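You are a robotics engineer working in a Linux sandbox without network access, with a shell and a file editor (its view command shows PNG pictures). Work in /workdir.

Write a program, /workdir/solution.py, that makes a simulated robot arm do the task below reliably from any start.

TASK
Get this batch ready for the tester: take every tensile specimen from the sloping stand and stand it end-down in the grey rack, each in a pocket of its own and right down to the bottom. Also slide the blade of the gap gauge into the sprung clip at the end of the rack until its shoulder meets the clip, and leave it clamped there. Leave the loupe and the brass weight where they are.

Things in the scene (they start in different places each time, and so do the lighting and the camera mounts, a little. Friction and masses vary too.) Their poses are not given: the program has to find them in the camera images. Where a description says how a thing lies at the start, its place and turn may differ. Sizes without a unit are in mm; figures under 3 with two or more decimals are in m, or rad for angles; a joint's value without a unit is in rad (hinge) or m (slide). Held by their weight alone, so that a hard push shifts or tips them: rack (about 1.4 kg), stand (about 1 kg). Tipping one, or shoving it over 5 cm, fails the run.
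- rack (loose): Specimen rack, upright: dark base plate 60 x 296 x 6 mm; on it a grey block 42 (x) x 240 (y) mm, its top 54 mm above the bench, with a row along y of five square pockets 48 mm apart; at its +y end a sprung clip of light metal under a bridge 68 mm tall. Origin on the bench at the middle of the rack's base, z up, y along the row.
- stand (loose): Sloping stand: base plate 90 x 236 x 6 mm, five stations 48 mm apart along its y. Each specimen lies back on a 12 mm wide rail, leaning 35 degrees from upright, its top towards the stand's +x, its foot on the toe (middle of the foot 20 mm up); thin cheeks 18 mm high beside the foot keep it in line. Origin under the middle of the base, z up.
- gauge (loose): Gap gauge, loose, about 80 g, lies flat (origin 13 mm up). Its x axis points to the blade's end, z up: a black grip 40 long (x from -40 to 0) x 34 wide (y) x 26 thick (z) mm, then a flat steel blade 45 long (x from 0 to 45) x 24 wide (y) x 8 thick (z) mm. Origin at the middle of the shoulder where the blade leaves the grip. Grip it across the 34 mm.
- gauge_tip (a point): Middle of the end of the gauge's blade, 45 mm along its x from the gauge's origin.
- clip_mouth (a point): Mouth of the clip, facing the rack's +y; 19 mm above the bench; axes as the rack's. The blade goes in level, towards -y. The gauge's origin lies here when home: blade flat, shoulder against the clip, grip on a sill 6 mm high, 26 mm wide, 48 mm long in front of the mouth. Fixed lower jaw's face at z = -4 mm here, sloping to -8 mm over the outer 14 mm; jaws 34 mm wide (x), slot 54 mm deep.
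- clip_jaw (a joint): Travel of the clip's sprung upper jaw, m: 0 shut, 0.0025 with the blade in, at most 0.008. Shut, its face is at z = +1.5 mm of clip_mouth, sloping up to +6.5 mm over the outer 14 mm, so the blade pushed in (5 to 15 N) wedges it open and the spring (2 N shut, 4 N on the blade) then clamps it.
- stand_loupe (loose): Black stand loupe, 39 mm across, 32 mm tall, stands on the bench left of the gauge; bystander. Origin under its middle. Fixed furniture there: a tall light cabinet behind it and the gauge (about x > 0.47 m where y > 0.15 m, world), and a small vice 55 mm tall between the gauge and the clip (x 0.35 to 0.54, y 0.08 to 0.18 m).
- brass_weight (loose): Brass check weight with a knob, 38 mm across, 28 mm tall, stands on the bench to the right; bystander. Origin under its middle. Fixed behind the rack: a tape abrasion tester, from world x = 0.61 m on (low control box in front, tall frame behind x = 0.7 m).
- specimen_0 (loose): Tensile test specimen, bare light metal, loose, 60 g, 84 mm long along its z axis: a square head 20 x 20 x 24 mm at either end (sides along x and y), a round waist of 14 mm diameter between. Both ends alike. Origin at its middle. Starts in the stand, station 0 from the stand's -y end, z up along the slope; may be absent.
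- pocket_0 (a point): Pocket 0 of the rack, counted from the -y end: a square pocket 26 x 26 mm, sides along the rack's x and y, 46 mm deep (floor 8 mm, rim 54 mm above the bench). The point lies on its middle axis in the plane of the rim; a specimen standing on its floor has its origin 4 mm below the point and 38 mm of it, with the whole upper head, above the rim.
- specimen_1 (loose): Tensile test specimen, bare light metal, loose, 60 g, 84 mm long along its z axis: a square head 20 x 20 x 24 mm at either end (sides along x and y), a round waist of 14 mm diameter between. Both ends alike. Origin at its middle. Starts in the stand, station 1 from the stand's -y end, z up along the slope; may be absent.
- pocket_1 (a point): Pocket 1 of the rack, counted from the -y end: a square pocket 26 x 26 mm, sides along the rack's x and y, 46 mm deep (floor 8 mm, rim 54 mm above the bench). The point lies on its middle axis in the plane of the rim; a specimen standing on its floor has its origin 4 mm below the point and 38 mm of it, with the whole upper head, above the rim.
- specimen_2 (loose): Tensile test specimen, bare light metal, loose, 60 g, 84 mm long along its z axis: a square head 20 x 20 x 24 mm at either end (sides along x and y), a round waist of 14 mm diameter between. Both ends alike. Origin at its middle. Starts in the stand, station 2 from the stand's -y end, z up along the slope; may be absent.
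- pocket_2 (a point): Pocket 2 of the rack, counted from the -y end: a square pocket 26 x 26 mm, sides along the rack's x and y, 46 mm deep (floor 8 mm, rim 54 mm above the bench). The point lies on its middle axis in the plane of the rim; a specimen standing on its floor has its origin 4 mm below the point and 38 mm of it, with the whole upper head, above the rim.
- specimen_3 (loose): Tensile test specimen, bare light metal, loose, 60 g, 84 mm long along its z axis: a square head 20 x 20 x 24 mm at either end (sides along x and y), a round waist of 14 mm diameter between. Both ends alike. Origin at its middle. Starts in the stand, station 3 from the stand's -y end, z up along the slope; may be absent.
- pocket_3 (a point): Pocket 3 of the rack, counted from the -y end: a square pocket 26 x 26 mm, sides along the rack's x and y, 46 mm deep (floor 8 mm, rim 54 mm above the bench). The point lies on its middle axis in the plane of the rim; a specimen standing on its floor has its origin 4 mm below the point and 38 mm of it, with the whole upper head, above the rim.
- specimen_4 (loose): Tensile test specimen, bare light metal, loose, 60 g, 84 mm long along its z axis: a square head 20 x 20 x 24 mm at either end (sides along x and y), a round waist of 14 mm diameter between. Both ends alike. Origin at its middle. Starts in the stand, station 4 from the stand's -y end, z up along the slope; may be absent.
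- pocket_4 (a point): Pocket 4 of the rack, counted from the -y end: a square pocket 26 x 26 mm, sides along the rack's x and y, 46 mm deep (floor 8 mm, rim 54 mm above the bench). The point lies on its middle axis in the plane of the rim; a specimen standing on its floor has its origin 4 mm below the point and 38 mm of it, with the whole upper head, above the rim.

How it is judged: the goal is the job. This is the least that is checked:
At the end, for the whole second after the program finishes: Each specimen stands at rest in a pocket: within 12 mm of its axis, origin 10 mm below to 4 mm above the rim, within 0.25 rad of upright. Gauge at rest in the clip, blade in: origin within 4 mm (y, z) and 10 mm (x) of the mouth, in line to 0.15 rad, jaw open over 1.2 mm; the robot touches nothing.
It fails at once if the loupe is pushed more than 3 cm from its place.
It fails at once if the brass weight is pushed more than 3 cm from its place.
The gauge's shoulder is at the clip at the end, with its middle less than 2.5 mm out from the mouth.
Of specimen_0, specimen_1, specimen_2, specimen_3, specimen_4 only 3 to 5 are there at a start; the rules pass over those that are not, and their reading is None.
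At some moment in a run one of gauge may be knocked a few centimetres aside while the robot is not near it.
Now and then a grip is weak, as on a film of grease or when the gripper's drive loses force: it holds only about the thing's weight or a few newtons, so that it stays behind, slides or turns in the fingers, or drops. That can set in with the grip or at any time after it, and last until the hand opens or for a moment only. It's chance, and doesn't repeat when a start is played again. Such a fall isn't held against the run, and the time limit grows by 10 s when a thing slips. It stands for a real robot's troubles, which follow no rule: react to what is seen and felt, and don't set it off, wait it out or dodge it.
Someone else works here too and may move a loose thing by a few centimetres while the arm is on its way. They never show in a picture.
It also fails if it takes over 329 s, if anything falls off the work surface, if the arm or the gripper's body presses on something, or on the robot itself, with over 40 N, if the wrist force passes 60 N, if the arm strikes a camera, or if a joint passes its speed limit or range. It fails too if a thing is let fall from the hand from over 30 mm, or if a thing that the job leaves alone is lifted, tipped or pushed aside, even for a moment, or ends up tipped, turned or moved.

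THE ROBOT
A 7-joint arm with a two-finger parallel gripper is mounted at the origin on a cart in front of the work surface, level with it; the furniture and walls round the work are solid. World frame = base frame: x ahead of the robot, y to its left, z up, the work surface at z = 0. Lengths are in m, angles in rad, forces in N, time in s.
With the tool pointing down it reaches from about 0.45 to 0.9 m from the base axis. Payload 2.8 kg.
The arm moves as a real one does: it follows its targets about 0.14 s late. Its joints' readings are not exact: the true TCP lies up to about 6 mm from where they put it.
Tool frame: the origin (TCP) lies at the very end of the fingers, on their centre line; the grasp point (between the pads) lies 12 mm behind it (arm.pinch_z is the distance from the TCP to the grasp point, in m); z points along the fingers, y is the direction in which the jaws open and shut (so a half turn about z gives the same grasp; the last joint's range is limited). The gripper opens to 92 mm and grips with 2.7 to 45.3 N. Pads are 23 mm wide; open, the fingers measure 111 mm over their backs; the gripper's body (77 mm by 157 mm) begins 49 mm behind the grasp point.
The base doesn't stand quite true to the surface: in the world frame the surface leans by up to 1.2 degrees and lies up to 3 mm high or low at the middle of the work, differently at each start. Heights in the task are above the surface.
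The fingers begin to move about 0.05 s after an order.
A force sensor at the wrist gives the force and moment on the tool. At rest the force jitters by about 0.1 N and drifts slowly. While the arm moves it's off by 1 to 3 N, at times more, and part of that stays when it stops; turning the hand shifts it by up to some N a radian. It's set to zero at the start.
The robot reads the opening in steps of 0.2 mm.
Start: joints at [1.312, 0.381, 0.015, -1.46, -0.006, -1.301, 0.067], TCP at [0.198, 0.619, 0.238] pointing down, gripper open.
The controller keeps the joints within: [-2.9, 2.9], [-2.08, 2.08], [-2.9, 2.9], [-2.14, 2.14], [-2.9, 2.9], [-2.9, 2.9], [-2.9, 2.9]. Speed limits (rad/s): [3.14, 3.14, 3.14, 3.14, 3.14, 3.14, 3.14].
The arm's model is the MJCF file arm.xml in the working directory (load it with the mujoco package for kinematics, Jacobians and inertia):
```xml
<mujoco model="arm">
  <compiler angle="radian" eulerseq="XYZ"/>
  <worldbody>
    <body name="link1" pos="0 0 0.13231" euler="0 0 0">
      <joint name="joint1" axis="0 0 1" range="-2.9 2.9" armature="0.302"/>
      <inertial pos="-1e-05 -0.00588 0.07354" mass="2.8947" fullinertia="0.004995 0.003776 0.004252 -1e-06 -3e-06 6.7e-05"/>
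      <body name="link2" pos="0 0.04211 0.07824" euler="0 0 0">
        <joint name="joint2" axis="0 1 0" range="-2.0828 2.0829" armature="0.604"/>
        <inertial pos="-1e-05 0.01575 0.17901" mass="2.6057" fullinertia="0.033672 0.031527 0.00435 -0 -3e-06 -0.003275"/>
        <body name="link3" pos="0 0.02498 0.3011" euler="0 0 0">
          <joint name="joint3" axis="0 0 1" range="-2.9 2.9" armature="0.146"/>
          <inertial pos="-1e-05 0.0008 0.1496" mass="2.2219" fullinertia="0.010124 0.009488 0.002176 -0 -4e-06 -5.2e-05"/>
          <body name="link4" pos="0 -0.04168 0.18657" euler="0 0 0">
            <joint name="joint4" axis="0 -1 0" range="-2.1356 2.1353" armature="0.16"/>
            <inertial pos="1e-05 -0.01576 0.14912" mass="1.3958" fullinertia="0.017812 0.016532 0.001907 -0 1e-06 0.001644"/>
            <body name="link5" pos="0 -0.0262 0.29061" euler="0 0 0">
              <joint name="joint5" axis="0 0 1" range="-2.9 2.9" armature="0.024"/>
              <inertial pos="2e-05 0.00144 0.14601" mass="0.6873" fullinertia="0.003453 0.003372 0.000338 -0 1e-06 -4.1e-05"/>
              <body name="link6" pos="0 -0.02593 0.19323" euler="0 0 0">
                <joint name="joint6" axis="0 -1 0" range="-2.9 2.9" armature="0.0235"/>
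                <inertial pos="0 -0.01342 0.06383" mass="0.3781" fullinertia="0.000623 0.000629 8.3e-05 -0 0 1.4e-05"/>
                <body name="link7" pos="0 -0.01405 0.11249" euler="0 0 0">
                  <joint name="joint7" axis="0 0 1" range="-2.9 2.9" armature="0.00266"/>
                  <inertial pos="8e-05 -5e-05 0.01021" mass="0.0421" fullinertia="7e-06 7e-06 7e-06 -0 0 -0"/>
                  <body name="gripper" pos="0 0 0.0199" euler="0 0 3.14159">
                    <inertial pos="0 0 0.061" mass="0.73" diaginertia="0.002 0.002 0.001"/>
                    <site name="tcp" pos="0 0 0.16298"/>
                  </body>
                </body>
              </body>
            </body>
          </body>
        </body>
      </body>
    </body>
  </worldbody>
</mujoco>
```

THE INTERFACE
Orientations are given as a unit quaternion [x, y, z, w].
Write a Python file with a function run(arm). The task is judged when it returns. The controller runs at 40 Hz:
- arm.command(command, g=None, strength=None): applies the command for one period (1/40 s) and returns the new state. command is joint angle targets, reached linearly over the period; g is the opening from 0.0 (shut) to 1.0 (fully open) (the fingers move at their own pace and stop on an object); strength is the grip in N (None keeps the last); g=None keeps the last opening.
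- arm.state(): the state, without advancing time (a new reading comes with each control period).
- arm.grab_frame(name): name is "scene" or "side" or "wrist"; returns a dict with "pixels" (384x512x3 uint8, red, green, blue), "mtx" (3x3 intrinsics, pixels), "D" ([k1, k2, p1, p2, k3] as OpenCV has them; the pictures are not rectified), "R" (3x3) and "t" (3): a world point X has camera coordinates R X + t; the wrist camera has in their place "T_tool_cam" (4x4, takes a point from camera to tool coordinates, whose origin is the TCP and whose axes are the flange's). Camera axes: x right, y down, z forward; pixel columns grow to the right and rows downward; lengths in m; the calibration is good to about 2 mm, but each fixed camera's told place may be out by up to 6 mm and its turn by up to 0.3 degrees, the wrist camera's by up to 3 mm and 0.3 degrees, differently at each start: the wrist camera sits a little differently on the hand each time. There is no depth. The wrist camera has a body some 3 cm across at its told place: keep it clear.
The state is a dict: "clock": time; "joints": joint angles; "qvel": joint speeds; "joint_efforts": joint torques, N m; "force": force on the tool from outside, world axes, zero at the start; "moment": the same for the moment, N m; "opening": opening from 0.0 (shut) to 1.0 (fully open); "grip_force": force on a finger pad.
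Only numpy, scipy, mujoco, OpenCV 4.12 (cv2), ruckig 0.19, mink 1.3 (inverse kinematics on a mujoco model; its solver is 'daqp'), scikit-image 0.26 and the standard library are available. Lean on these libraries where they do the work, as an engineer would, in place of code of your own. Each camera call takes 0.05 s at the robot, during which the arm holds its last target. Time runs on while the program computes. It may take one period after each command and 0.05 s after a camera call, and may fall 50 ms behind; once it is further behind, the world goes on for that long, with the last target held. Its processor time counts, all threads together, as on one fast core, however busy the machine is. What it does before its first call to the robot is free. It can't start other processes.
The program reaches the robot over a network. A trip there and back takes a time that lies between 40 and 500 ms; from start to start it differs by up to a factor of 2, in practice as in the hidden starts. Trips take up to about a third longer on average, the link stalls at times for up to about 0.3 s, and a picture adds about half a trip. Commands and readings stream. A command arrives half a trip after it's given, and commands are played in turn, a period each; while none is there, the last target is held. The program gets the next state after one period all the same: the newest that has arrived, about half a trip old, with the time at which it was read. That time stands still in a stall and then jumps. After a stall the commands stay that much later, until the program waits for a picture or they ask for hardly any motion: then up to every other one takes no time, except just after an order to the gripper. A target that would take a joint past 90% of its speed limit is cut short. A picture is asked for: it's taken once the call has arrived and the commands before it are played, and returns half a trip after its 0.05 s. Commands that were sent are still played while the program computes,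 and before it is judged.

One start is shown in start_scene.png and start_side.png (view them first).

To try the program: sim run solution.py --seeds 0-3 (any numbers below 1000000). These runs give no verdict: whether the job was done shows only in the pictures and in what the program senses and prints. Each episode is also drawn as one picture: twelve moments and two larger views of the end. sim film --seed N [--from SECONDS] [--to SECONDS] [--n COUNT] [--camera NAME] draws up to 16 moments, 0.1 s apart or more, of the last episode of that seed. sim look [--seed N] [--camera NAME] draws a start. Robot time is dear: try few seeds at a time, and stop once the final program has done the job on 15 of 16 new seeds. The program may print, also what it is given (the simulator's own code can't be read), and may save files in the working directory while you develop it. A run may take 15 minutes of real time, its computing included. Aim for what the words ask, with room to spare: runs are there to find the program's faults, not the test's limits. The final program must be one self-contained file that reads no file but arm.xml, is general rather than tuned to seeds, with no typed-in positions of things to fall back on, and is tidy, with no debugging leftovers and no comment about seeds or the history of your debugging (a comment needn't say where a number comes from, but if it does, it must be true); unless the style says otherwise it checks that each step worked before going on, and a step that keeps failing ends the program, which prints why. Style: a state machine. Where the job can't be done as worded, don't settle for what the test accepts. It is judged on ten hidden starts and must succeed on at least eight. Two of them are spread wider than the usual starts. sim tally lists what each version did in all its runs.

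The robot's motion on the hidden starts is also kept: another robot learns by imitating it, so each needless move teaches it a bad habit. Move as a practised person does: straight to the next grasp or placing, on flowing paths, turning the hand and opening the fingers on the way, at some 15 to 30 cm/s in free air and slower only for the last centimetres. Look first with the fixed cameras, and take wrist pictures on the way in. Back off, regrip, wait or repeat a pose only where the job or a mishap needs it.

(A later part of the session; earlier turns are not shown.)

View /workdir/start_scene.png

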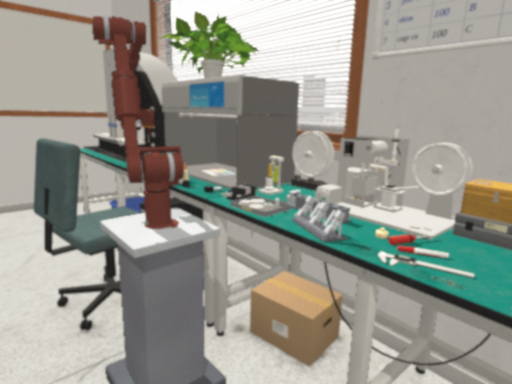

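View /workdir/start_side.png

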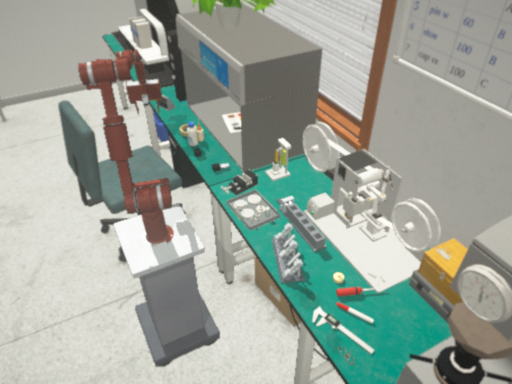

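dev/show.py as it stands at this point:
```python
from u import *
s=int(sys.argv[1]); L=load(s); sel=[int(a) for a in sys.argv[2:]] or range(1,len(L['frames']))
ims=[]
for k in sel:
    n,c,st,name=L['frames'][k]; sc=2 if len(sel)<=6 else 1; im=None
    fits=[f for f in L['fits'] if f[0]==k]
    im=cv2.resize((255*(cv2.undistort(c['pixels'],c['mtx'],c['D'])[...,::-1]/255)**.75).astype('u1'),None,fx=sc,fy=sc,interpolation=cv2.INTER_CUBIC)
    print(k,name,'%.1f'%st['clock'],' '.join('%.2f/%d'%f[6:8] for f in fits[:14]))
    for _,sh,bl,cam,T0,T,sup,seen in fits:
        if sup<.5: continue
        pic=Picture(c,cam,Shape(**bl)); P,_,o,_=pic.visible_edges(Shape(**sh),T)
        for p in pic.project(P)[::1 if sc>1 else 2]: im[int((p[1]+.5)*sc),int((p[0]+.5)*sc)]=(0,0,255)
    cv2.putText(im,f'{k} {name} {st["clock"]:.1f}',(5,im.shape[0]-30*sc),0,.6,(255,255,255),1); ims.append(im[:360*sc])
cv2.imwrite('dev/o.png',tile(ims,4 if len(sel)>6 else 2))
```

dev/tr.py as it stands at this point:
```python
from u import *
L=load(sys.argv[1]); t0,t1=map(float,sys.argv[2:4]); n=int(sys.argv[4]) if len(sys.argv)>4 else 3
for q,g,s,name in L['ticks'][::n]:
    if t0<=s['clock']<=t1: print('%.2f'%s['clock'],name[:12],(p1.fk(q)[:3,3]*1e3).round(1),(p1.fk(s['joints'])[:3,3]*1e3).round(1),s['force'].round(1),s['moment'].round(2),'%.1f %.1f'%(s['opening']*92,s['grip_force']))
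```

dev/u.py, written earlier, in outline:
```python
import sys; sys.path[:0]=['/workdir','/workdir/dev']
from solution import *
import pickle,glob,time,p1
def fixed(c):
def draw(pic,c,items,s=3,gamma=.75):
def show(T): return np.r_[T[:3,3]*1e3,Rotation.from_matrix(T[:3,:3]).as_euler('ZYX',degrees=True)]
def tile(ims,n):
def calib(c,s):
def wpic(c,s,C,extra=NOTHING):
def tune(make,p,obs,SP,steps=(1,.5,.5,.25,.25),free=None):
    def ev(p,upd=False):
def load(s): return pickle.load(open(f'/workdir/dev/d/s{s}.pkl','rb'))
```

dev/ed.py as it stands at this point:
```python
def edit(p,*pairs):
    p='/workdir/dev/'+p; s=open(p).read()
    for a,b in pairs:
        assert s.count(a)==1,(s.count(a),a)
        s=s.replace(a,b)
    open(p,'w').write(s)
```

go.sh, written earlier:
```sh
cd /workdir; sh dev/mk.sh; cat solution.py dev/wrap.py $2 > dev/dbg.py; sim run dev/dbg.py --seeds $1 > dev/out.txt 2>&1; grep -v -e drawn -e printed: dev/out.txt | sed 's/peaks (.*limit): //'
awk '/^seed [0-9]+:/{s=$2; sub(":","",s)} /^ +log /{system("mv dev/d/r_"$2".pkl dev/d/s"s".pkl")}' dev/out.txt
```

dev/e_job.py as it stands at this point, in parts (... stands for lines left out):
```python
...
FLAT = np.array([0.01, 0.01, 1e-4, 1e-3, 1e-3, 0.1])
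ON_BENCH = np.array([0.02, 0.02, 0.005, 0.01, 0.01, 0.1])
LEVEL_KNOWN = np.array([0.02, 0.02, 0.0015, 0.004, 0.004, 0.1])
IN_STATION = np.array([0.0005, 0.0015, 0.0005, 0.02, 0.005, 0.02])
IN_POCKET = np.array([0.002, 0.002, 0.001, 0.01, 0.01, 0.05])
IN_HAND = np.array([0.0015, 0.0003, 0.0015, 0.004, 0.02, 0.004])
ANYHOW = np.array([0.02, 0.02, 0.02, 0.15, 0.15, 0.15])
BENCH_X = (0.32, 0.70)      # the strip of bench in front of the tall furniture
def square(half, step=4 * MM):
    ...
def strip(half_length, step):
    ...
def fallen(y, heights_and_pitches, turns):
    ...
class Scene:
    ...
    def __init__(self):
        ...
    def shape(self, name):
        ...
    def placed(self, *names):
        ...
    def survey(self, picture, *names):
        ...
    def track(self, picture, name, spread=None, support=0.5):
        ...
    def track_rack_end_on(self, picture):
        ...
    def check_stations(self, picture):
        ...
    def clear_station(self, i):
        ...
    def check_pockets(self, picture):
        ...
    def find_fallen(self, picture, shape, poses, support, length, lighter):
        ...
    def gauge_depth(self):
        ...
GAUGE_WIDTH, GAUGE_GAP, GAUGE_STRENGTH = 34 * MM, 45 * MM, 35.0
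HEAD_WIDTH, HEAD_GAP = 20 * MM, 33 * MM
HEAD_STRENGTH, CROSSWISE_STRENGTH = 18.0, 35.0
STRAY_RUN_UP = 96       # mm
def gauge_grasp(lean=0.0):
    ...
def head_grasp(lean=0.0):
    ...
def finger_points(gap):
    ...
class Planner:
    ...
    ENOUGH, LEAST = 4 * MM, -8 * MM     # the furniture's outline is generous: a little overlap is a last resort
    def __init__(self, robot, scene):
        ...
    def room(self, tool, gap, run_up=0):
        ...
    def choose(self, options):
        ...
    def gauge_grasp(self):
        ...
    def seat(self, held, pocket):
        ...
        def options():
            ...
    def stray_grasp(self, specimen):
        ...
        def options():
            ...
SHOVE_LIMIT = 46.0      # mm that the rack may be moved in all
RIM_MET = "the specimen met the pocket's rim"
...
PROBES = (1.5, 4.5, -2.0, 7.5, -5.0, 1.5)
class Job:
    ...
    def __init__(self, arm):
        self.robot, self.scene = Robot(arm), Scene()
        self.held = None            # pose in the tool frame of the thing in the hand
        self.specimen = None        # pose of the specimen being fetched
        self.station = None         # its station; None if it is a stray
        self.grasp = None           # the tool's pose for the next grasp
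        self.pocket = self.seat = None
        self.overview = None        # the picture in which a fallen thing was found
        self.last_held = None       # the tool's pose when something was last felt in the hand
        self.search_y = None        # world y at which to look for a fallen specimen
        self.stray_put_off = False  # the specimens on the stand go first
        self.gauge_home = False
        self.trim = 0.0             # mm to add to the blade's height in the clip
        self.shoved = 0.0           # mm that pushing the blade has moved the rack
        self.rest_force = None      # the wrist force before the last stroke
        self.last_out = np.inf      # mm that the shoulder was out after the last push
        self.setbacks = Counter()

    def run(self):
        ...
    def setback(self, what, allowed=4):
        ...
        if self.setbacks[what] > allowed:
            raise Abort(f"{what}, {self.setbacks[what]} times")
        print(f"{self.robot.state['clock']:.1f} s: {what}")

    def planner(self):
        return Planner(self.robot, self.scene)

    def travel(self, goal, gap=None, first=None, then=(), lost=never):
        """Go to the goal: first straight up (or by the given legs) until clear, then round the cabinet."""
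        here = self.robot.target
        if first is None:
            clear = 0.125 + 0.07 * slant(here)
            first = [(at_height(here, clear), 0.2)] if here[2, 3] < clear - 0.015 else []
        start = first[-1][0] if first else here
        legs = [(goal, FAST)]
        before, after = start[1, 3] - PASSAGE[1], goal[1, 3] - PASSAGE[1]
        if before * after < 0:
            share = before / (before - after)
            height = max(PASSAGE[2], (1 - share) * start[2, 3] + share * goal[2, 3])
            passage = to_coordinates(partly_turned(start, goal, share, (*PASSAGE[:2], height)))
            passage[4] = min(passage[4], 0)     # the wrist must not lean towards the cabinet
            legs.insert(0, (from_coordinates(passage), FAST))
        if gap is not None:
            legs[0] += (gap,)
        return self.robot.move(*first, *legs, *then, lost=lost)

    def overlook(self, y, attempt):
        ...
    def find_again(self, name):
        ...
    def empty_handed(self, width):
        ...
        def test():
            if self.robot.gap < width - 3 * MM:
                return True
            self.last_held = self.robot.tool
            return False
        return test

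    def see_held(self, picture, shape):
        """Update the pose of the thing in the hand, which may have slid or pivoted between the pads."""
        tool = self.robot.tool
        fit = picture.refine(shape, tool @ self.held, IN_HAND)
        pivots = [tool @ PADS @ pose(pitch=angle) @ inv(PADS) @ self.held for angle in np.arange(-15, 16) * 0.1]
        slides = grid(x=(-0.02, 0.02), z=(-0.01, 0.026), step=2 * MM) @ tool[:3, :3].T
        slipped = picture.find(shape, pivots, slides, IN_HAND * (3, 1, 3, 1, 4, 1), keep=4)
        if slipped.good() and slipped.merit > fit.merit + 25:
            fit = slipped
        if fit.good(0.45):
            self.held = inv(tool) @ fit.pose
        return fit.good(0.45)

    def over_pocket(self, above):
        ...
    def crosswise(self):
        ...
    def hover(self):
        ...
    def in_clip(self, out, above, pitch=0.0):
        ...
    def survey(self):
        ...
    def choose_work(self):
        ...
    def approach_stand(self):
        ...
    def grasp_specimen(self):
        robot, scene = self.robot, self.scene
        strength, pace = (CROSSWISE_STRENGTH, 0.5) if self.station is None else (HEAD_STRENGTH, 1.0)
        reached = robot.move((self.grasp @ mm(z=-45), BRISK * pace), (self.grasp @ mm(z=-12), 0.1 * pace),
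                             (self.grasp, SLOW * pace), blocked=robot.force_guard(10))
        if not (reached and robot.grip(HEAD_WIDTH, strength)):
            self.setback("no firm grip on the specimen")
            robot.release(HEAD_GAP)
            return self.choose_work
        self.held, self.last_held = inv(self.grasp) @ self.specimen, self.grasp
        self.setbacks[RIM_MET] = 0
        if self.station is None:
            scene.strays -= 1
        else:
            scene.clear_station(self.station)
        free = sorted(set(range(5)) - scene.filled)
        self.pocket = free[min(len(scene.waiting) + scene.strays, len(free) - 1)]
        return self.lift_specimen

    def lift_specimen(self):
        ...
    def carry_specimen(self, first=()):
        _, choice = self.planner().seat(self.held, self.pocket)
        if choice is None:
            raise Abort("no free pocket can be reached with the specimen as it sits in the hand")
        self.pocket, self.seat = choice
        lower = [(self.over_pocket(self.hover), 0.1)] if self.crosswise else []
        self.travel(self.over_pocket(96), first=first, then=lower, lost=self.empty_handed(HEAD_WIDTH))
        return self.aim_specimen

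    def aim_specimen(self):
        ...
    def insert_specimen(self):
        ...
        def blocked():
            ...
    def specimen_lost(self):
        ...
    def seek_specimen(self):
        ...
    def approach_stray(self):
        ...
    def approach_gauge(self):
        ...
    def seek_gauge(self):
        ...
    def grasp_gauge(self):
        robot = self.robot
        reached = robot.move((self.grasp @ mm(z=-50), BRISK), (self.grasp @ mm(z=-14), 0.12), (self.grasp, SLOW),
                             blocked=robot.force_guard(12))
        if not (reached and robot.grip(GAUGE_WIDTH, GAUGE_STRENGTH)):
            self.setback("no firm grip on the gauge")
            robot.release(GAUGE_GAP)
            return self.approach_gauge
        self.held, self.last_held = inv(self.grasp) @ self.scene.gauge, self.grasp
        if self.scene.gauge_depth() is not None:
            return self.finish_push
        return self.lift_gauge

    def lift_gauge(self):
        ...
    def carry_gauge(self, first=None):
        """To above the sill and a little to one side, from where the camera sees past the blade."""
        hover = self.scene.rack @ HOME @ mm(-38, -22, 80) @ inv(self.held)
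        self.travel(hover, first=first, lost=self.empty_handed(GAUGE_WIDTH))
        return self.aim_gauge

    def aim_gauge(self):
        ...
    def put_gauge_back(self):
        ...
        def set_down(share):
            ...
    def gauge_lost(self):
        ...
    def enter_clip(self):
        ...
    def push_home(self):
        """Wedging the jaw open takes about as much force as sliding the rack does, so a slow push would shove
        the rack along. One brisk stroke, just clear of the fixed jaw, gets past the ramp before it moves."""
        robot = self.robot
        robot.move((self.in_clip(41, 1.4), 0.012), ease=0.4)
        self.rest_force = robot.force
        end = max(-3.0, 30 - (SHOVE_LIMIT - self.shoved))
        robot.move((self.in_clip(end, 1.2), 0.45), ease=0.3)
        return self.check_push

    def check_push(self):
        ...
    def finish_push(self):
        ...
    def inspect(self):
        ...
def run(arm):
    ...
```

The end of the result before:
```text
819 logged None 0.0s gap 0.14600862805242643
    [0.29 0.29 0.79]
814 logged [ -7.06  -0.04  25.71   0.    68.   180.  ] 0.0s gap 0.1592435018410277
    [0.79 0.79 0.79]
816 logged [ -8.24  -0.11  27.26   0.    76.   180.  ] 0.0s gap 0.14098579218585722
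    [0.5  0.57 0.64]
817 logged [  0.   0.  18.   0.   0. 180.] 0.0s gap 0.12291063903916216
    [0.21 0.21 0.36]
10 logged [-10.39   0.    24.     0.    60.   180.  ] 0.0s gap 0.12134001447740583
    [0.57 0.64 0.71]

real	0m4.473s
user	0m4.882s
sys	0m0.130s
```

```bash
cd /workdir && cat > dev/p_piv.py <<'E'

# gauge pivoted in the hand (dev only)
_gg=Job.grasp_gauge; _m=[0]
def grasp_gauge(self):
    _m[0]+=1
    if _m[0]>1: return _gg(self)
    ang=-0.68 if len(self.scene.filled)%2 else -0.4; print('  pivot',ang)
    g0=self.grasp; self.grasp=self.scene.gauge@gauge_grasp(ang); self.robot.move((self.grasp@mm(z=-70),.15)); n=_gg(self)
    self.held=inv(g0)@self.scene.gauge; self.grasp=g0
    self.robot.move((shifted(self.robot.target,.05*UP),.15),(shifted(g0,.08*UP),.15))
    return self.carry_gauge
Job.grasp_gauge=grasp_gauge
E
sh dev/go.sh 7,9 dev/p_piv.py
```

```text
seed 7: ran (55.47 s, 2.2 s of it while the program computed)
  {'wrist_N': 31.96, 'joint_speed': 0.77}; upsets: ['gauge knocked at 13.0 s']
    9.3 s: the specimen needs lining up afresh
    25.0 s: the specimen needs lining up afresh
      pivot -0.68
    33.6 s: no firm grip on the gauge
    37.4 s: the gauge has shifted too far in the hand
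      push: shoved 1.9 gauge [-0.0, -0.4, 0.9, -0.2, 0.0, -0.3] F [-0.8 -0.3 -6.1]
    Done: 3 specimens in the rack and the gauge home (gap seen: -1.3 mm).
    log 1799221815.486
seed 9: ran (57.74 s, 2.17 s of it while the program computed)
  {'wrist_N': 6.94, 'joint_speed': 0.54}; upsets: ['rack was moved 22 mm at 4.3 s', 'gauge knocked at 55.6 s']
    22.5 s: the specimen slipped out of the hand
      pivot -0.4
    44.2 s: the gauge slipped out of the hand
      push: shoved 1.9 gauge [-0.1, -1.3, 0.1, -0.1, 0.0, -0.3] F [-1.   2.4 -3.4]
    Done: 4 specimens in the rack and the gauge home (gap seen: -1.1 mm).
    log 1799221830.465
2 run
```

```bash
cd /workdir && python dev/show.py 7 | cut -c1-120; python dev/tr.py 7 6.5 9.4 4; python - <<'E'
import sys; sys.path.insert(0,'dev')
from u import *
for s in (7,9):
  for n in load(s)['notes']:
    d=n[3]; print(s,n[0],'%.1f'%n[1],None if d['held'] is None else show(d['held']))
E
```

View /workdir/dev/o.png

```text
1 approach_stand 5.3 0.84/717 0.68/2584 0.67/2591 0.27/216 0.23/200 0.77/169 0.84/144 0.85/142
2 aim_specimen 9.3 0.30/362 0.73/426 0.73/426 0.57/241 0.64/225 0.76/1713 0.33/1693
3 aim_specimen 10.5 0.71/425 0.70/426 0.71/426 0.23/83 0.46/426 0.75/1791 0.32/1811
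4 approach_stand 14.3 0.74/2268 0.74/2268 0.76/191 0.85/168
5 aim_specimen 17.8 0.64/361 0.63/364 0.52/327 0.63/238 0.45/225 0.76/1583 0.40/1590 0.94/104 0.82/105 0.94/104 0.92/105
6 approach_stand 21.5 0.75/1967 0.75/1967 0.89/169
7 aim_specimen 25.0 0.38/365 0.73/426 0.73/427 0.58/247 0.46/495 0.79/1229 0.37/1244 0.98/104 0.71/104 0.98/104 0.69/104
8 aim_specimen 26.2 0.78/426 0.23/84 0.77/426 0.76/426 0.39/148 0.81/1282 0.36/1296 0.94/105 0.68/105 0.94/105 0.70/105 
9 approach_gauge 32.1 0.95/331 0.95/331
10 aim_gauge 37.4 0.24/730 0.41/575 0.42/567 0.39/578 0.44/579
11 approach_gauge 42.4 0.99/382 0.99/382
12 aim_gauge 47.7 0.78/723 0.78/723 0.78/724 0.78/722 0.78/723 0.89/830 0.88/830
13 check_push 50.8 0.56/1326 0.45/1330 0.80/215 0.76/180 0.70/213
14 inspect 53.9 0.78/1630 0.63/1630 0.98/98 0.98/98 0.98/98 0.98/98 0.98/98 1.00/97 1.00/97 1.00/97 1.00/97 1.00/97 0.96
6.54 grasp_specim [ 449.  -293.1   84.7] [ 464.  -297.7  106.8] [ 0.3 -2.5 -2. ] [-0.1  -0.35  0.  ] 33.0 0.0
6.64 grasp_specim [ 444.7 -293.1   78.4] [ 458.  -294.9   97.9] [ 1.5 -3.4 -0.4] [-0.11 -0.35 -0.  ] 33.0 0.0
6.74 grasp_specim [ 441.5 -293.2   73.7] [ 453.  -292.9   89.8] [-0.7 -4.  -1.4] [-0.1  -0.37  0.  ] 33.0 0.0
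6.84 grasp_specim [ 439.5 -293.2   70.8] [ 448.3 -292.3   82.8] [ 0.4 -3.7 -1.8] [-0.11 -0.36 -0.  ] 33.0 0.0
6.94 grasp_specim [ 438.7 -293.2   69.5] [ 444.3 -292.5   77.6] [-0.1 -3.6 -1.3] [-0.11 -0.36  0.01] 33.0 0.0
7.02 grasp_specim [ 438.5 -293.2   69.3] [ 442.1 -292.7   74.7] [ 0.1 -2.8 -1.2] [-0.1  -0.34  0.  ] 33.0 0.0
7.14 grasp_specim [ 438.5 -293.2   69.3] [ 439.8 -293.    71.8] [ 0.2 -3.3 -1.4] [-0.11 -0.35 -0.01] 33.0 0.0
7.24 grasp_specim [ 438.5 -293.2   69.3] [ 439.1 -293.2   70.9] [ 0.4 -3.  -1.2] [-0.1  -0.35  0.  ] 33.0 0.0
7.34 grasp_specim [ 438.5 -293.2   69.3] [ 438.9 -293.3   70.4] [ 0.5 -3.2 -1.2] [-0.06 -0.35 -0.02] 20.8 0.4
7.44 grasp_specim [ 438.5 -293.2   69.3] [ 438.9 -293.3   70.3] [ 0.8 -2.3  1.3] [-0.   -0.15 -0.05] 20.0 18.0
7.53 lift_specime [ 438.6 -293.2   69.6] [ 438.8 -293.3   70.3] [ 0.9 -2.   2.8] [ 0.04 -0.04 -0.08] 20.0 18.0
7.63 lift_specime [ 439.5 -293.2   71.7] [ 438.8 -293.3   69.7] [ 1.1 -2.9 -0.4] [-0.1  -0.31  0.01] 20.0 12.1
7.74 lift_specime [ 442.3 -293.2   78.8] [ 438.7 -293.3   69.5] [ 1.  -3.2 -0.4] [-0.13 -0.31  0.03] 20.0 12.0
7.83 lift_specime [ 447.5 -293.3   93.5] [ 438.7 -293.3   69.5] [ 1.5 -3.2 -1.3] [-0.16 -0.45  0.04] 20.0 12.0
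7.94 lift_specime [ 454.8 -293.4  115.2] [ 438.  -293.    71.8] [ 0.2 -2.8 -2.8] [-0.09 -0.41 -0.  ] 20.0 12.0
8.03 lift_specime [ 463.5 -294.1  138.2] [ 440.9 -293.7   80. ] [-0.3 -3.8 -2.7] [-0.11 -0.42  0.01] 20.0 12.0
8.14 lift_specime [ 474.3 -296.5  154.4] [ 448.  -294.2   98.6] [-0.7 -2.  -2.2] [-0.12 -0.44  0.01] 20.0 12.0
8.24 lift_specime [ 487.4 -301.1  161.3] [ 456.2 -294.7  120.2] [ 0.8 -3.7 -2.2] [-0.1  -0.41  0.  ] 20.0 12.0
8.33 lift_specime [ 502.  -306.9  162.7] [ 465.2 -295.8  138.6] [ 0.7 -2.5 -3.5] [-0.1  -0.38  0.01] 20.0 12.0
8.43 lift_specime [ 516.7 -313.   163.1] [ 477.3 -297.4  152.7] [-0.4 -2.2 -1.8] [-0.1  -0.36 -0.01] 20.0 12.0
8.54 lift_specime [ 530.2 -318.6  163.6] [ 493.3 -302.8  160.3] [-1.2 -1.9 -1.6] [-0.1  -0.29  0.  ] 20.0 12.0
8.62 lift_specime [ 539.5 -322.4  163.9] [ 505.6 -307.6  162.5] [ 0.8 -2.5 -0. ] [-0.1  -0.22 -0.01] 20.0 12.0
8.73 lift_specime [ 543.3 -324.   164. ] [ 520.9 -313.9  163.7] [-0.3 -4.3 -1.1] [-0.1  -0.14 -0.02] 20.0 12.0
8.84 lift_specime [ 543.9 -324.3  164. ] [ 533.6 -319.5  164.8] [-0.1 -3.9 -0.7] [-0.1  -0.07 -0.03] 20.0 12.0
8.93 aim_specimen [ 543.9 -324.3  164. ] [ 540.4 -322.6  165.4] [-0.5 -3.5 -0.6] [-0.1  -0.03 -0.03] 20.0 12.0
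9.03 aim_specimen [ 543.9 -324.3  164. ] [ 543.5 -324.1  165.5] [-0.4 -3.1 -0.8] [-0.1  -0.01 -0.03] 20.0 12.0
7 survey 0.0 None
7 choose_work 0.0 None
7 approach_stand 0.0 None
7 grasp_specimen 5.3 [  -0.    0.   18.    0.    0. -180.]
7 lift_specimen 7.4 [  -0.    0.   18.    0.    0. -180.]
7 aim_specimen 8.9 [  7.02  -0.04  19.92  -0.02  10.34 179.98]
7 carry_specimen 9.3 [  7.02  -0.04  19.92  -0.02  10.34 179.98]
7 aim_specimen 10.0 [   7.07   -0.08   19.81   -0.02   10.07 -180.  ]
7 insert_specimen 10.5 [   7.07   -0.08   19.81   -0.02   10.07 -180.  ]
7 choose_work 12.6 [   7.07   -0.08   19.81   -0.02   10.07 -180.  ]
7 approach_stand 12.6 [   7.07   -0.08   19.81   -0.02   10.07 -180.  ]
7 grasp_specimen 14.3 [   0.    0.   18.    0.    0. -180.]
7 lift_specimen 16.0 [   0.    0.   18.    0.    0. -180.]
7 aim_specimen 17.4 [   0.38   -0.15   18.64    0.     -0.1  -179.95]
7 insert_specimen 17.8 [   0.38   -0.15   18.64    0.     -0.1  -179.95]
7 choose_work 19.8 [   0.38   -0.15   18.64    0.     -0.1  -179.95]
7 approach_stand 19.8 [   0.38   -0.15   18.64    0.     -0.1  -179.95]
7 grasp_specimen 21.5 [   0.   -0.   18.    0.    0. -180.]
7 lift_specimen 23.1 [   0.   -0.   18.    0.    0. -180.]
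7 aim_specimen 24.5 [  7.88  -0.1   19.47  -0.02  10.08 179.96]
7 carry_specimen 25.0 [  7.88  -0.1   19.47  -0.02  10.08 179.96]
7 aim_specimen 25.7 [  7.89  -0.18  19.26  -0.03   9.73 179.95]
7 insert_specimen 26.2 [  7.89  -0.18  19.26  -0.03   9.73 179.95]
7 choose_work 28.2 [  7.89  -0.18  19.26  -0.03   9.73 179.95]
7 approach_gauge 28.2 [  7.89  -0.18  19.26  -0.03   9.73 179.95]
7 grasp_gauge 32.1 [  20.    0.   -5.    0.    0. -180.]
7 carry_gauge 34.7 [  20.    0.   -5.    0.    0. -180.]
7 aim_gauge 37.0 [  20.    0.   -5.    0.    0. -180.]
7 put_gauge_back 37.4 [  20.    0.   -5.    0.    0. -180.]
7 approach_gauge 41.0 [  20.    0.   -5.    0.    0. -180.]
7 grasp_gauge 42.4 [ 20.  -0.  -5.  -0.   0. 180.]
7 lift_gauge 44.4 [ 20.  -0.  -5.  -0.   0. 180.]
7 aim_gauge 47.2 [ 19.88   0.12  -5.25   0.02   0.8  179.93]
7 enter_clip 47.7 [ 19.88   0.12  -5.25   0.02   0.8  179.93]
7 push_home 49.3 [ 19.88   0.12  -5.25   0.02   0.8  179.93]
7 check_push 50.3 [ 19.91   0.05  -5.21  -0.01   0.81 179.89]
7 choose_work 51.2 [ 19.91   0.05  -5.21  -0.01   0.81 179.89]
7 inspect 51.2 [ 19.91   0.05  -5.21  -0.01   0.81 179.89]
9 survey 0.0 None
9 choose_work 0.0 None
9 approach_stand 0.0 None
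9 grasp_specimen 4.8 [  -0.    0.   18.    0.    0. -180.]
9 lift_specimen 6.8 [  -0.    0.   18.    0.    0. -180.]
9 aim_specimen 8.3 [ -0.6   -0.2   18.4    0.    -0.14 179.99]
9 insert_specimen 8.7 [ -0.6   -0.2   18.4    0.    -0.14 179.99]
9 choose_work 10.7 [ -0.6   -0.2   18.4    0.    -0.14 179.99]
9 approach_stand 10.7 [ -0.6   -0.2   18.4    0.    -0.14 179.99]
9 grasp_specimen 12.5 [  -0.    0.   18.    0.    0. -180.]
9 lift_specimen 14.2 [  -0.    0.   18.    0.    0. -180.]
9 aim_specimen 15.6 [ -0.4   -0.14  18.42  -0.     0.13 179.93]
9 insert_specimen 16.0 [ -0.4   -0.14  18.42  -0.     0.13 179.93]
9 choose_work 17.9 [ -0.4   -0.14  18.42  -0.     0.13 179.93]
9 approach_stand 17.9 [ -0.4   -0.14  18.42  -0.     0.13 179.93]
9 grasp_specimen 19.6 [   0.    0.   18.    0.    0. -180.]
9 lift_specimen 21.4 [   0.    0.   18.    0.    0. -180.]
9 aim_specimen 22.5 [   0.    0.   18.    0.    0. -180.]
9 specimen_lost 22.5 [   0.    0.   18.    0.    0. -180.]
9 choose_work 22.5 [   0.    0.   18.    0.    0. -180.]
9 approach_stand 22.5 [   0.    0.   18.    0.    0. -180.]
9 grasp_specimen 23.6 [   0.    0.   18.    0.    0. -180.]
9 lift_specimen 25.2 [   0.    0.   18.    0.    0. -180.]
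9 aim_specimen 26.7 [ -0.42  -0.15  18.65  -0.01  -0.04 179.99]
9 insert_specimen 27.1 [ -0.42  -0.15  18.65  -0.01  -0.04 179.99]
9 choose_work 29.1 [ -0.42  -0.15  18.65  -0.01  -0.04 179.99]
9 approach_stand 29.1 [ -0.42  -0.15  18.65  -0.01  -0.04 179.99]
9 grasp_specimen 30.7 [   0.   -0.   18.    0.    0. -180.]
9 lift_specimen 32.4 [   0.   -0.   18.    0.    0. -180.]
9 aim_specimen 33.8 [ -0.26  -0.17  18.22  -0.01   0.07 179.93]
9 insert_specimen 34.2 [ -0.26  -0.17  18.22  -0.01   0.07 179.93]
9 choose_work 36.2 [ -0.26  -0.17  18.22  -0.01   0.07 179.93]
9 approach_gauge 36.2 [ -0.26  -0.17  18.22  -0.01   0.07 179.93]
9 grasp_gauge 40.2 [  20.    0.   -5.    0.    0. -180.]
9 carry_gauge 43.8 [  20.    0.   -5.    0.    0. -180.]
9 aim_gauge 44.2 [  20.    0.   -5.    0.    0. -180.]
9 gauge_lost 44.2 [  20.    0.   -5.    0.    0. -180.]
9 approach_gauge 44.2 [  20.    0.   -5.    0.    0. -180.]
9 grasp_gauge 45.4 [  20.    0.   -5.    0.    0. -180.]
9 lift_gauge 47.1 [  20.    0.   -5.    0.    0. -180.]
9 aim_gauge 49.7 [ 19.37  -0.03  -5.88   0.19  -0.55 179.91]
9 enter_clip 50.1 [ 19.37  -0.03  -5.88   0.19  -0.55 179.91]
9 push_home 51.7 [ 19.37  -0.03  -5.88   0.19  -0.55 179.91]
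9 check_push 52.7 [ 19.31  -0.14  -5.87   0.15  -0.55 179.93]
9 choose_work 53.5 [ 19.31  -0.14  -5.87   0.15  -0.55 179.93]
9 inspect 53.5 [ 19.31  -0.14  -5.87   0.15  -0.55 179.93]
```

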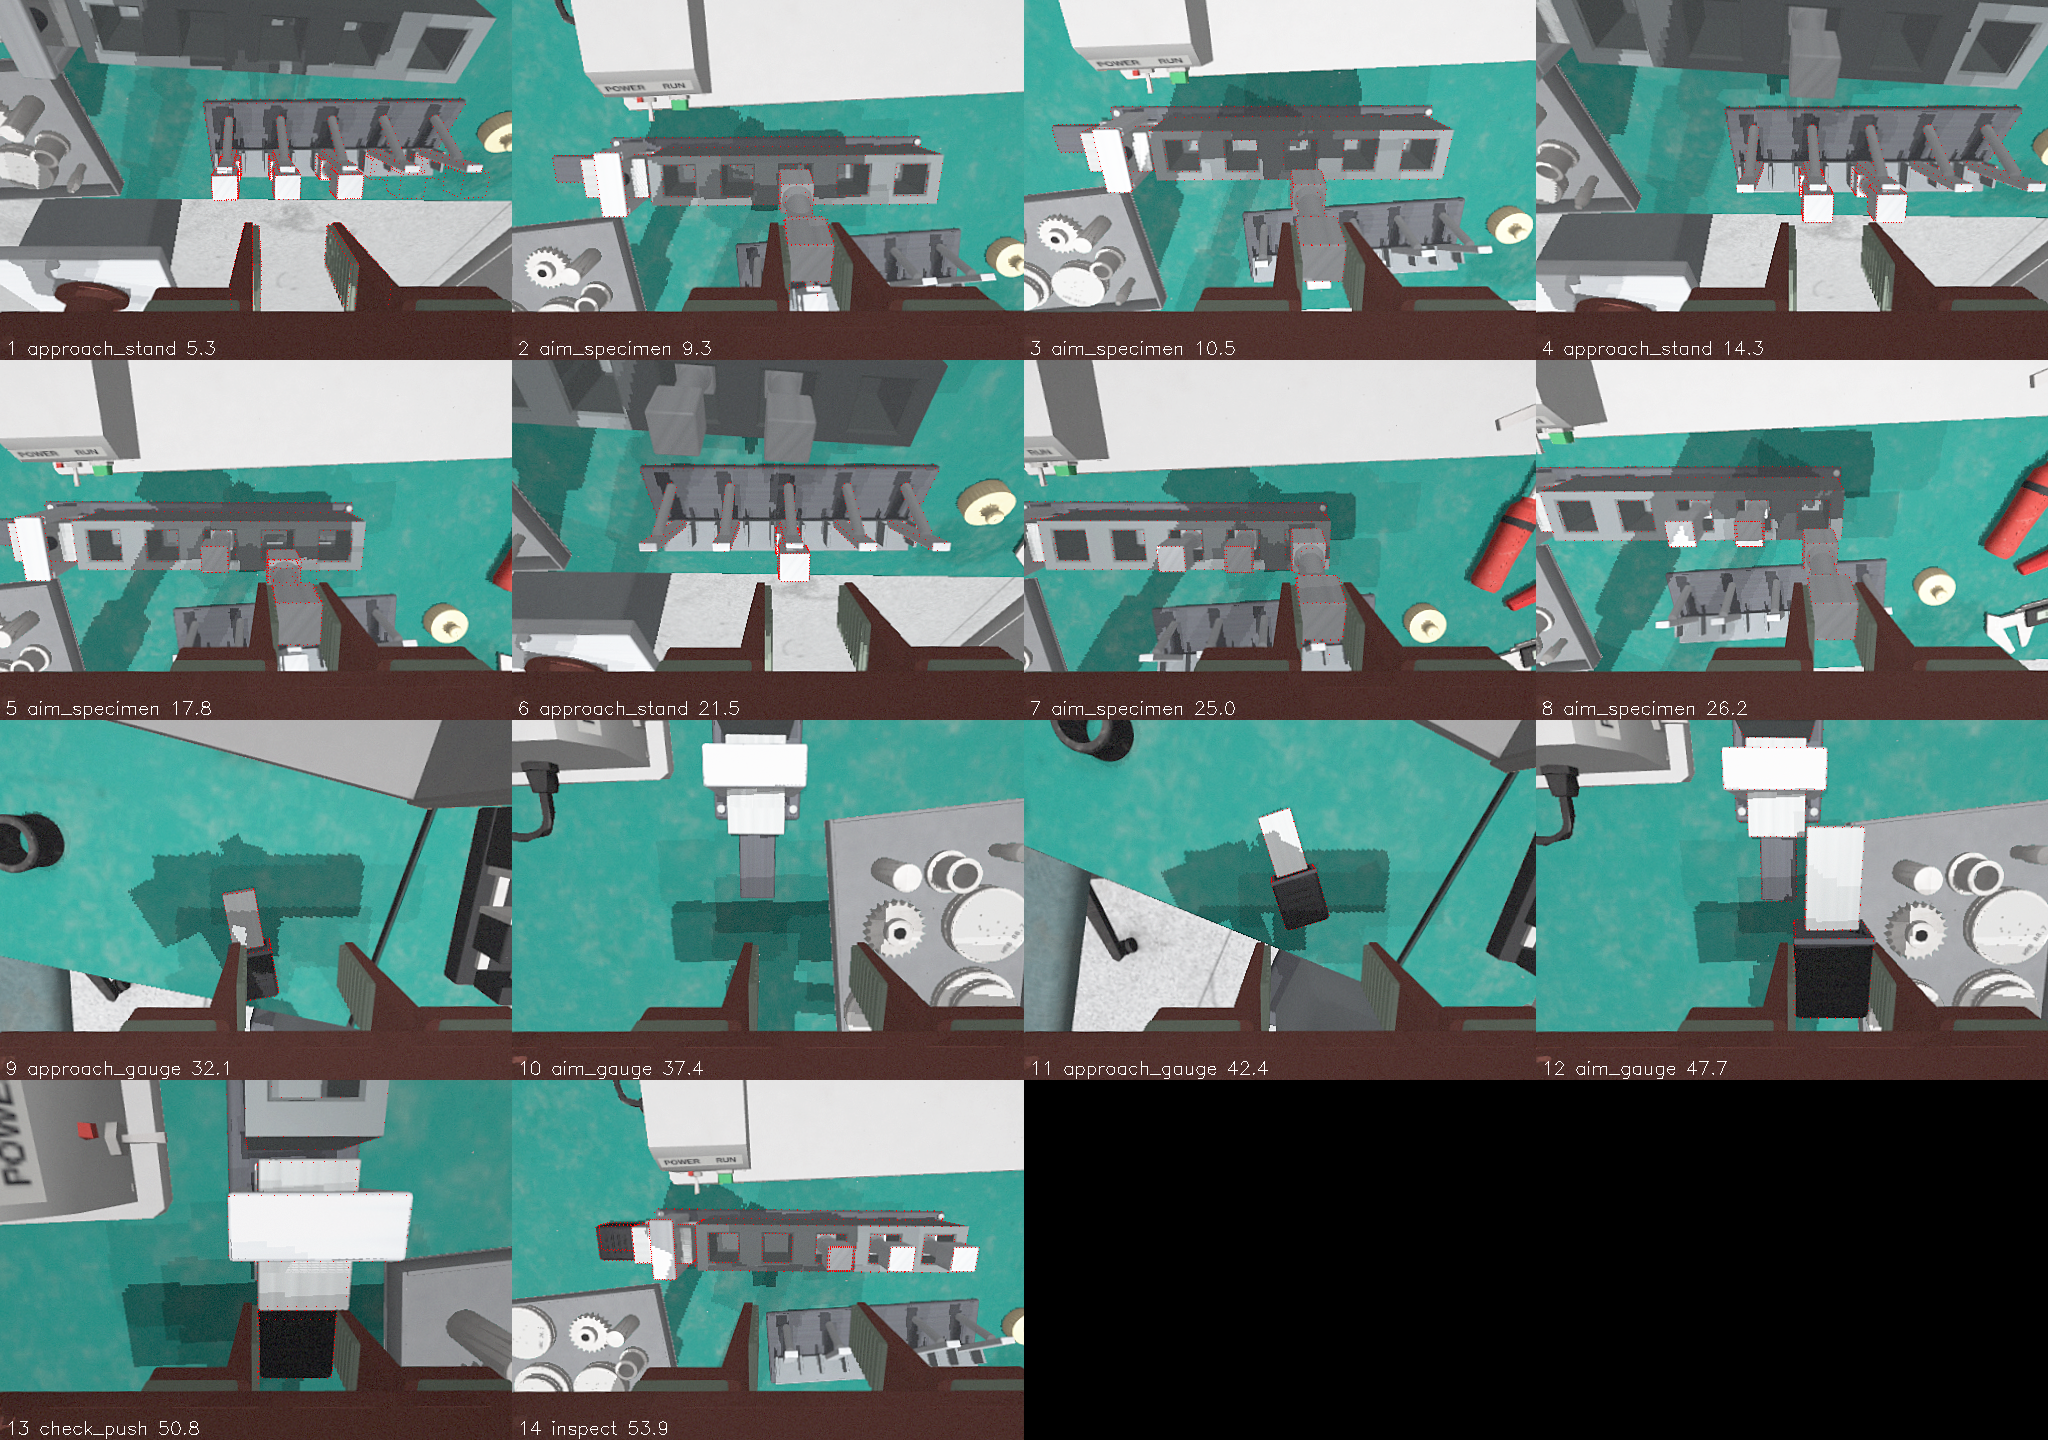

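```bash
cd /workdir && cat > dev/t22.py <<'E'
from u import *
for s in sys.argv[1:] or (900,901,902,903,0,1,2,3,804,805,814,816,817,819,10,7,9):
    T=load(s)['ticks']; i=0; n=0; out=[]
    F=np.array([t[2]['grip_force'] for t in T]); G=np.array([t[2]['opening']*92 for t in T]); C=np.array([t[2]['clock'] for t in T])
    starts=[i for i,t in enumerate(T) if t[1]==0.0 and t[3].startswith('grasp')]
    for i in starts:
        j=next((k for k in range(i+1,len(T)) if T[k][1] is not None and T[k][1]>0),len(T)); n+=1
        full=F[i:j].max(); a=i+np.argmax(F[i:j]>.95*full); w=[k for k in range(a,j) if F[k]<.8*full and G[k]>G[a]-3]
        if len(w)>2:
            lost=next((k for k in range(a,j) if G[k]<G[a]-3),None); P=lambda k:p1.fk(T[k][2]['joints'])[:3,3]
            print(s,'grip at %.1f w %.0f'%(C[a],G[a]),'weak from +%.2f to +%.2f'%(C[w[0]]-C[a],C[w[-1]]-C[a]),'level %.1f'%np.median(F[w]),'open +%.1f'%(C[j-1]-C[a]),'lost after %.0f mm'%(np.linalg.norm(P(lost)-P(a))*1e3) if lost else '')
    print('   ',s,n,'grips')
E
python dev/t22.py
```

```text
    900 10 grips
901 grip at 94.7 w 34 weak from +0.21 to +0.68 level 2.6 open +0.7 
    901 10 grips
    902 8 grips
    903 1 grips
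0 grip at 21.7 w 20 weak from +0.21 to +0.44 level 7.4 open +3.7 
0 grip at 29.4 w 20 weak from +0.20 to +0.92 level 1.4 open +1.6 lost after 27 mm
    0 7 grips
1 grip at 7.2 w 20 weak from +0.20 to +0.72 level 2.7 open +1.4 lost after 30 mm
    1 6 grips
    2 4 grips
3 grip at 39.5 w 34 weak from +0.17 to +0.70 level 8.0 open +1.4 lost after 25 mm
    3 6 grips
    804 4 grips
805 grip at 7.2 w 20 weak from +0.20 to +0.72 level 2.1 open +0.8 lost after 27 mm
805 grip at 31.8 w 20 weak from +0.19 to +0.58 level 10.1 open +5.1 
    805 8 grips
814 grip at 76.0 w 34 weak from +0.60 to +0.73 level 7.7 open +0.9 
814 grip at 107.6 w 34 weak from +0.78 to +2.09 level 35.8 open +2.9 lost after 71 mm
    814 8 grips
816 grip at 7.4 w 20 weak from +0.51 to +0.58 level 5.3 open +0.8 
816 grip at 16.4 w 20 weak from +3.05 to +5.17 level 9.6 open +14.8 
    816 4 grips
    817 7 grips
    819 2 grips
    10 5 grips
7 grip at 7.3 w 20 weak from +0.22 to +4.88 level 12.0 open +4.9 
7 grip at 23.0 w 20 weak from +0.21 to +4.82 level 10.6 open +4.8 
    7 4 grips
9 grip at 21.3 w 20 weak from +0.20 to +0.78 level 2.2 open +1.5 lost after 26 mm
9 grip at 42.6 w 34 weak from +0.18 to +0.68 level 3.4 open +2.1 lost after 23 mm
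    9 7 grips
```

```bash
cd /workdir && python - <<'E'
import sys; sys.path.insert(0,'dev')
from ed import edit
edit('e_job.py',
("first=None, then=(), lost=never):","first=None, then=(), **watch):"),
("return self.robot.move(*first, *legs, *then, lost=lost)","return self.robot.move(*first, *legs, *then, **watch)"),
("""        self.grasp = None           # the tool's pose for the next grasp
""","""        self.grasp = None           # the tool's pose for the next grasp
        self.strength = None        # of that grasp
"""),
("""    def see_held(self""","""    def at_grasp(self):
        \"\"\"Whether the thing in the hand has hardly left its place.\"\"\"
        return distance(self.robot.target, self.grasp) < 15 * MM

    def slack_at_grasp(self):
        return self.robot.state["grip_force"] < 0.75 * self.strength and self.at_grasp()

    def regrip(self, width, gap):
        \"\"\"Set the thing back, open, and close again. True if the grip is then firm.\"\"\"
        self.setback("the grip went slack", 8)
        self.robot.move((self.grasp, SLOW), ease=0.2)
        self.robot.release(gap)
        return self.robot.grip(width, self.strength)

    def see_held(self"""),
("        strength, pace = (CROSS","        self.strength, pace = (CROSS"),
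("robot.grip(HEAD_WIDTH, strength)","robot.grip(HEAD_WIDTH, self.strength)"),
("""        self.travel(self.over_pocket(96), first=first, then=lower, lost=self.empty_handed(HEAD_WIDTH))
        return self.aim_specimen
""","""        arrived = self.travel(self.over_pocket(96), first=first, then=lower,
                              lost=self.empty_handed(HEAD_WIDTH), blocked=self.slack_at_grasp)
        return self.regrip_specimen if not arrived and self.at_grasp() else self.aim_specimen

    def regrip_specimen(self):
        return self.lift_specimen if self.regrip(HEAD_WIDTH, HEAD_GAP) else self.regrip_specimen
"""),
("""        robot = self.robot
        reached = robot.move((self.grasp @ mm(z=-50)""","""        robot, self.strength = self.robot, GAUGE_STRENGTH
        reached = robot.move((self.grasp @ mm(z=-50)"""),
("robot.grip(GAUGE_WIDTH, GAUGE_STRENGTH)","robot.grip(GAUGE_WIDTH, self.strength)"),
("""        self.travel(hover, first=first, lost=self.empty_handed(GAUGE_WIDTH))
        return self.aim_gauge
""","""        arrived = self.travel(hover, first=first, lost=self.empty_handed(GAUGE_WIDTH), blocked=self.slack_at_grasp)
        return self.regrip_gauge if not arrived and self.at_grasp() else self.aim_gauge

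    def regrip_gauge(self):
        return self.lift_gauge if self.regrip(GAUGE_WIDTH, GAUGE_GAP) else self.regrip_gauge
"""),
)
E
cat > dev/p_piv.py <<'E'

# gauge pivoted in the hand, then a slack grip in the stroke (dev only)
_gg=Job.grasp_gauge; _m=[0,0]
def grasp_gauge(self):
    _m[0]+=1
    if _m[0]>1: return _gg(self)
    ang=-0.5 if len(self.scene.filled)%2 else 0.25; print('  pivot',ang)
    g0=self.grasp; self.grasp=self.scene.gauge@gauge_grasp(ang); self.robot.move((self.grasp@mm(z=-70),.15)); n=_gg(self)
    self.held=inv(g0)@self.scene.gauge; self.grasp=g0
    self.robot.move((shifted(self.robot.target,.05*UP),.15),(shifted(g0,.08*UP),.15))
    return self.carry_gauge
Job.grasp_gauge=grasp_gauge
_ph=Job.push_home
def push_home(self):
    _m[1]+=1
    if _m[1]==1:
        r=self.robot; k=[0]; t0=r.tick
        def tick():
            k[0]+=1
            if k[0]==26: r.grip_order=(0.372,2.7); print('  forced slack')
            if k[0]==40: r.grip_order=(0.0,2.7); r.tick=t0
            t0()
        r.tick=tick
    return _ph(self)
Job.push_home=push_home
E
sh dev/go.sh 7,9 dev/p_piv.py
```

```text
seed 7: ran (66.78 s, 2.31 s of it while the program computed)
  {'wrist_N': 37.15, 'joint_speed': 0.7}; upsets: ['gauge knocked at 13.0 s']
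    14.9 s: the grip went slack
      pivot -0.5
    33.8 s: no firm grip on the gauge
    38.2 s: the gauge has shifted too far in the hand
      forced slack
    51.6 s: the gauge slid in the fingers
      push: shoved 1.5 gauge [-39.4, 1.9, -0.3, -0.1, -0.1, -0.1] F [-0.6 -1.7  2.1]
    55.8 s: no firm grip on the gauge
    61.0 s: the gauge is not home yet
      push: shoved 17.1 gauge [-12.7, 0.4, 2.0, -0.6, 0.1, -0.2] F [-0.3 -0.7 -5.5]
      push: shoved 20.5 gauge [-0.3, -1.5, 2.1, 0.5, 0.0, -0.2] F [ 0.4  1.4 -5.9]
    Done: 3 specimens in the rack and the gauge home (gap seen: -0.9 mm).
    log 1799221980.506
seed 9: ran (66.68 s, 2.39 s of it while the program computed)
  {'wrist_N': 7.94, 'joint_speed': 0.46}; upsets: ['rack was moved 22 mm at 4.3 s', 'gauge knocked at 64.5 s']
    21.5 s: the grip went slack
      pivot 0.25
    43.2 s: the gauge has shifted too far in the hand
      forced slack
    56.7 s: the gauge slid in the fingers
      push: shoved 1.3 gauge [-33.0, -0.5, 0.6, 0.0, -0.1, -0.1] F [-0.3  0.5  1.3]
      push: shoved 4.0 gauge [-0.5, -3.8, 1.6, -0.2, -0.0, -0.2] F [-0.4  1.8 -8.3]
    Done: 4 specimens in the rack and the gauge home (gap seen: -0.9 mm).
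    log 1799221985.199
2 run
```

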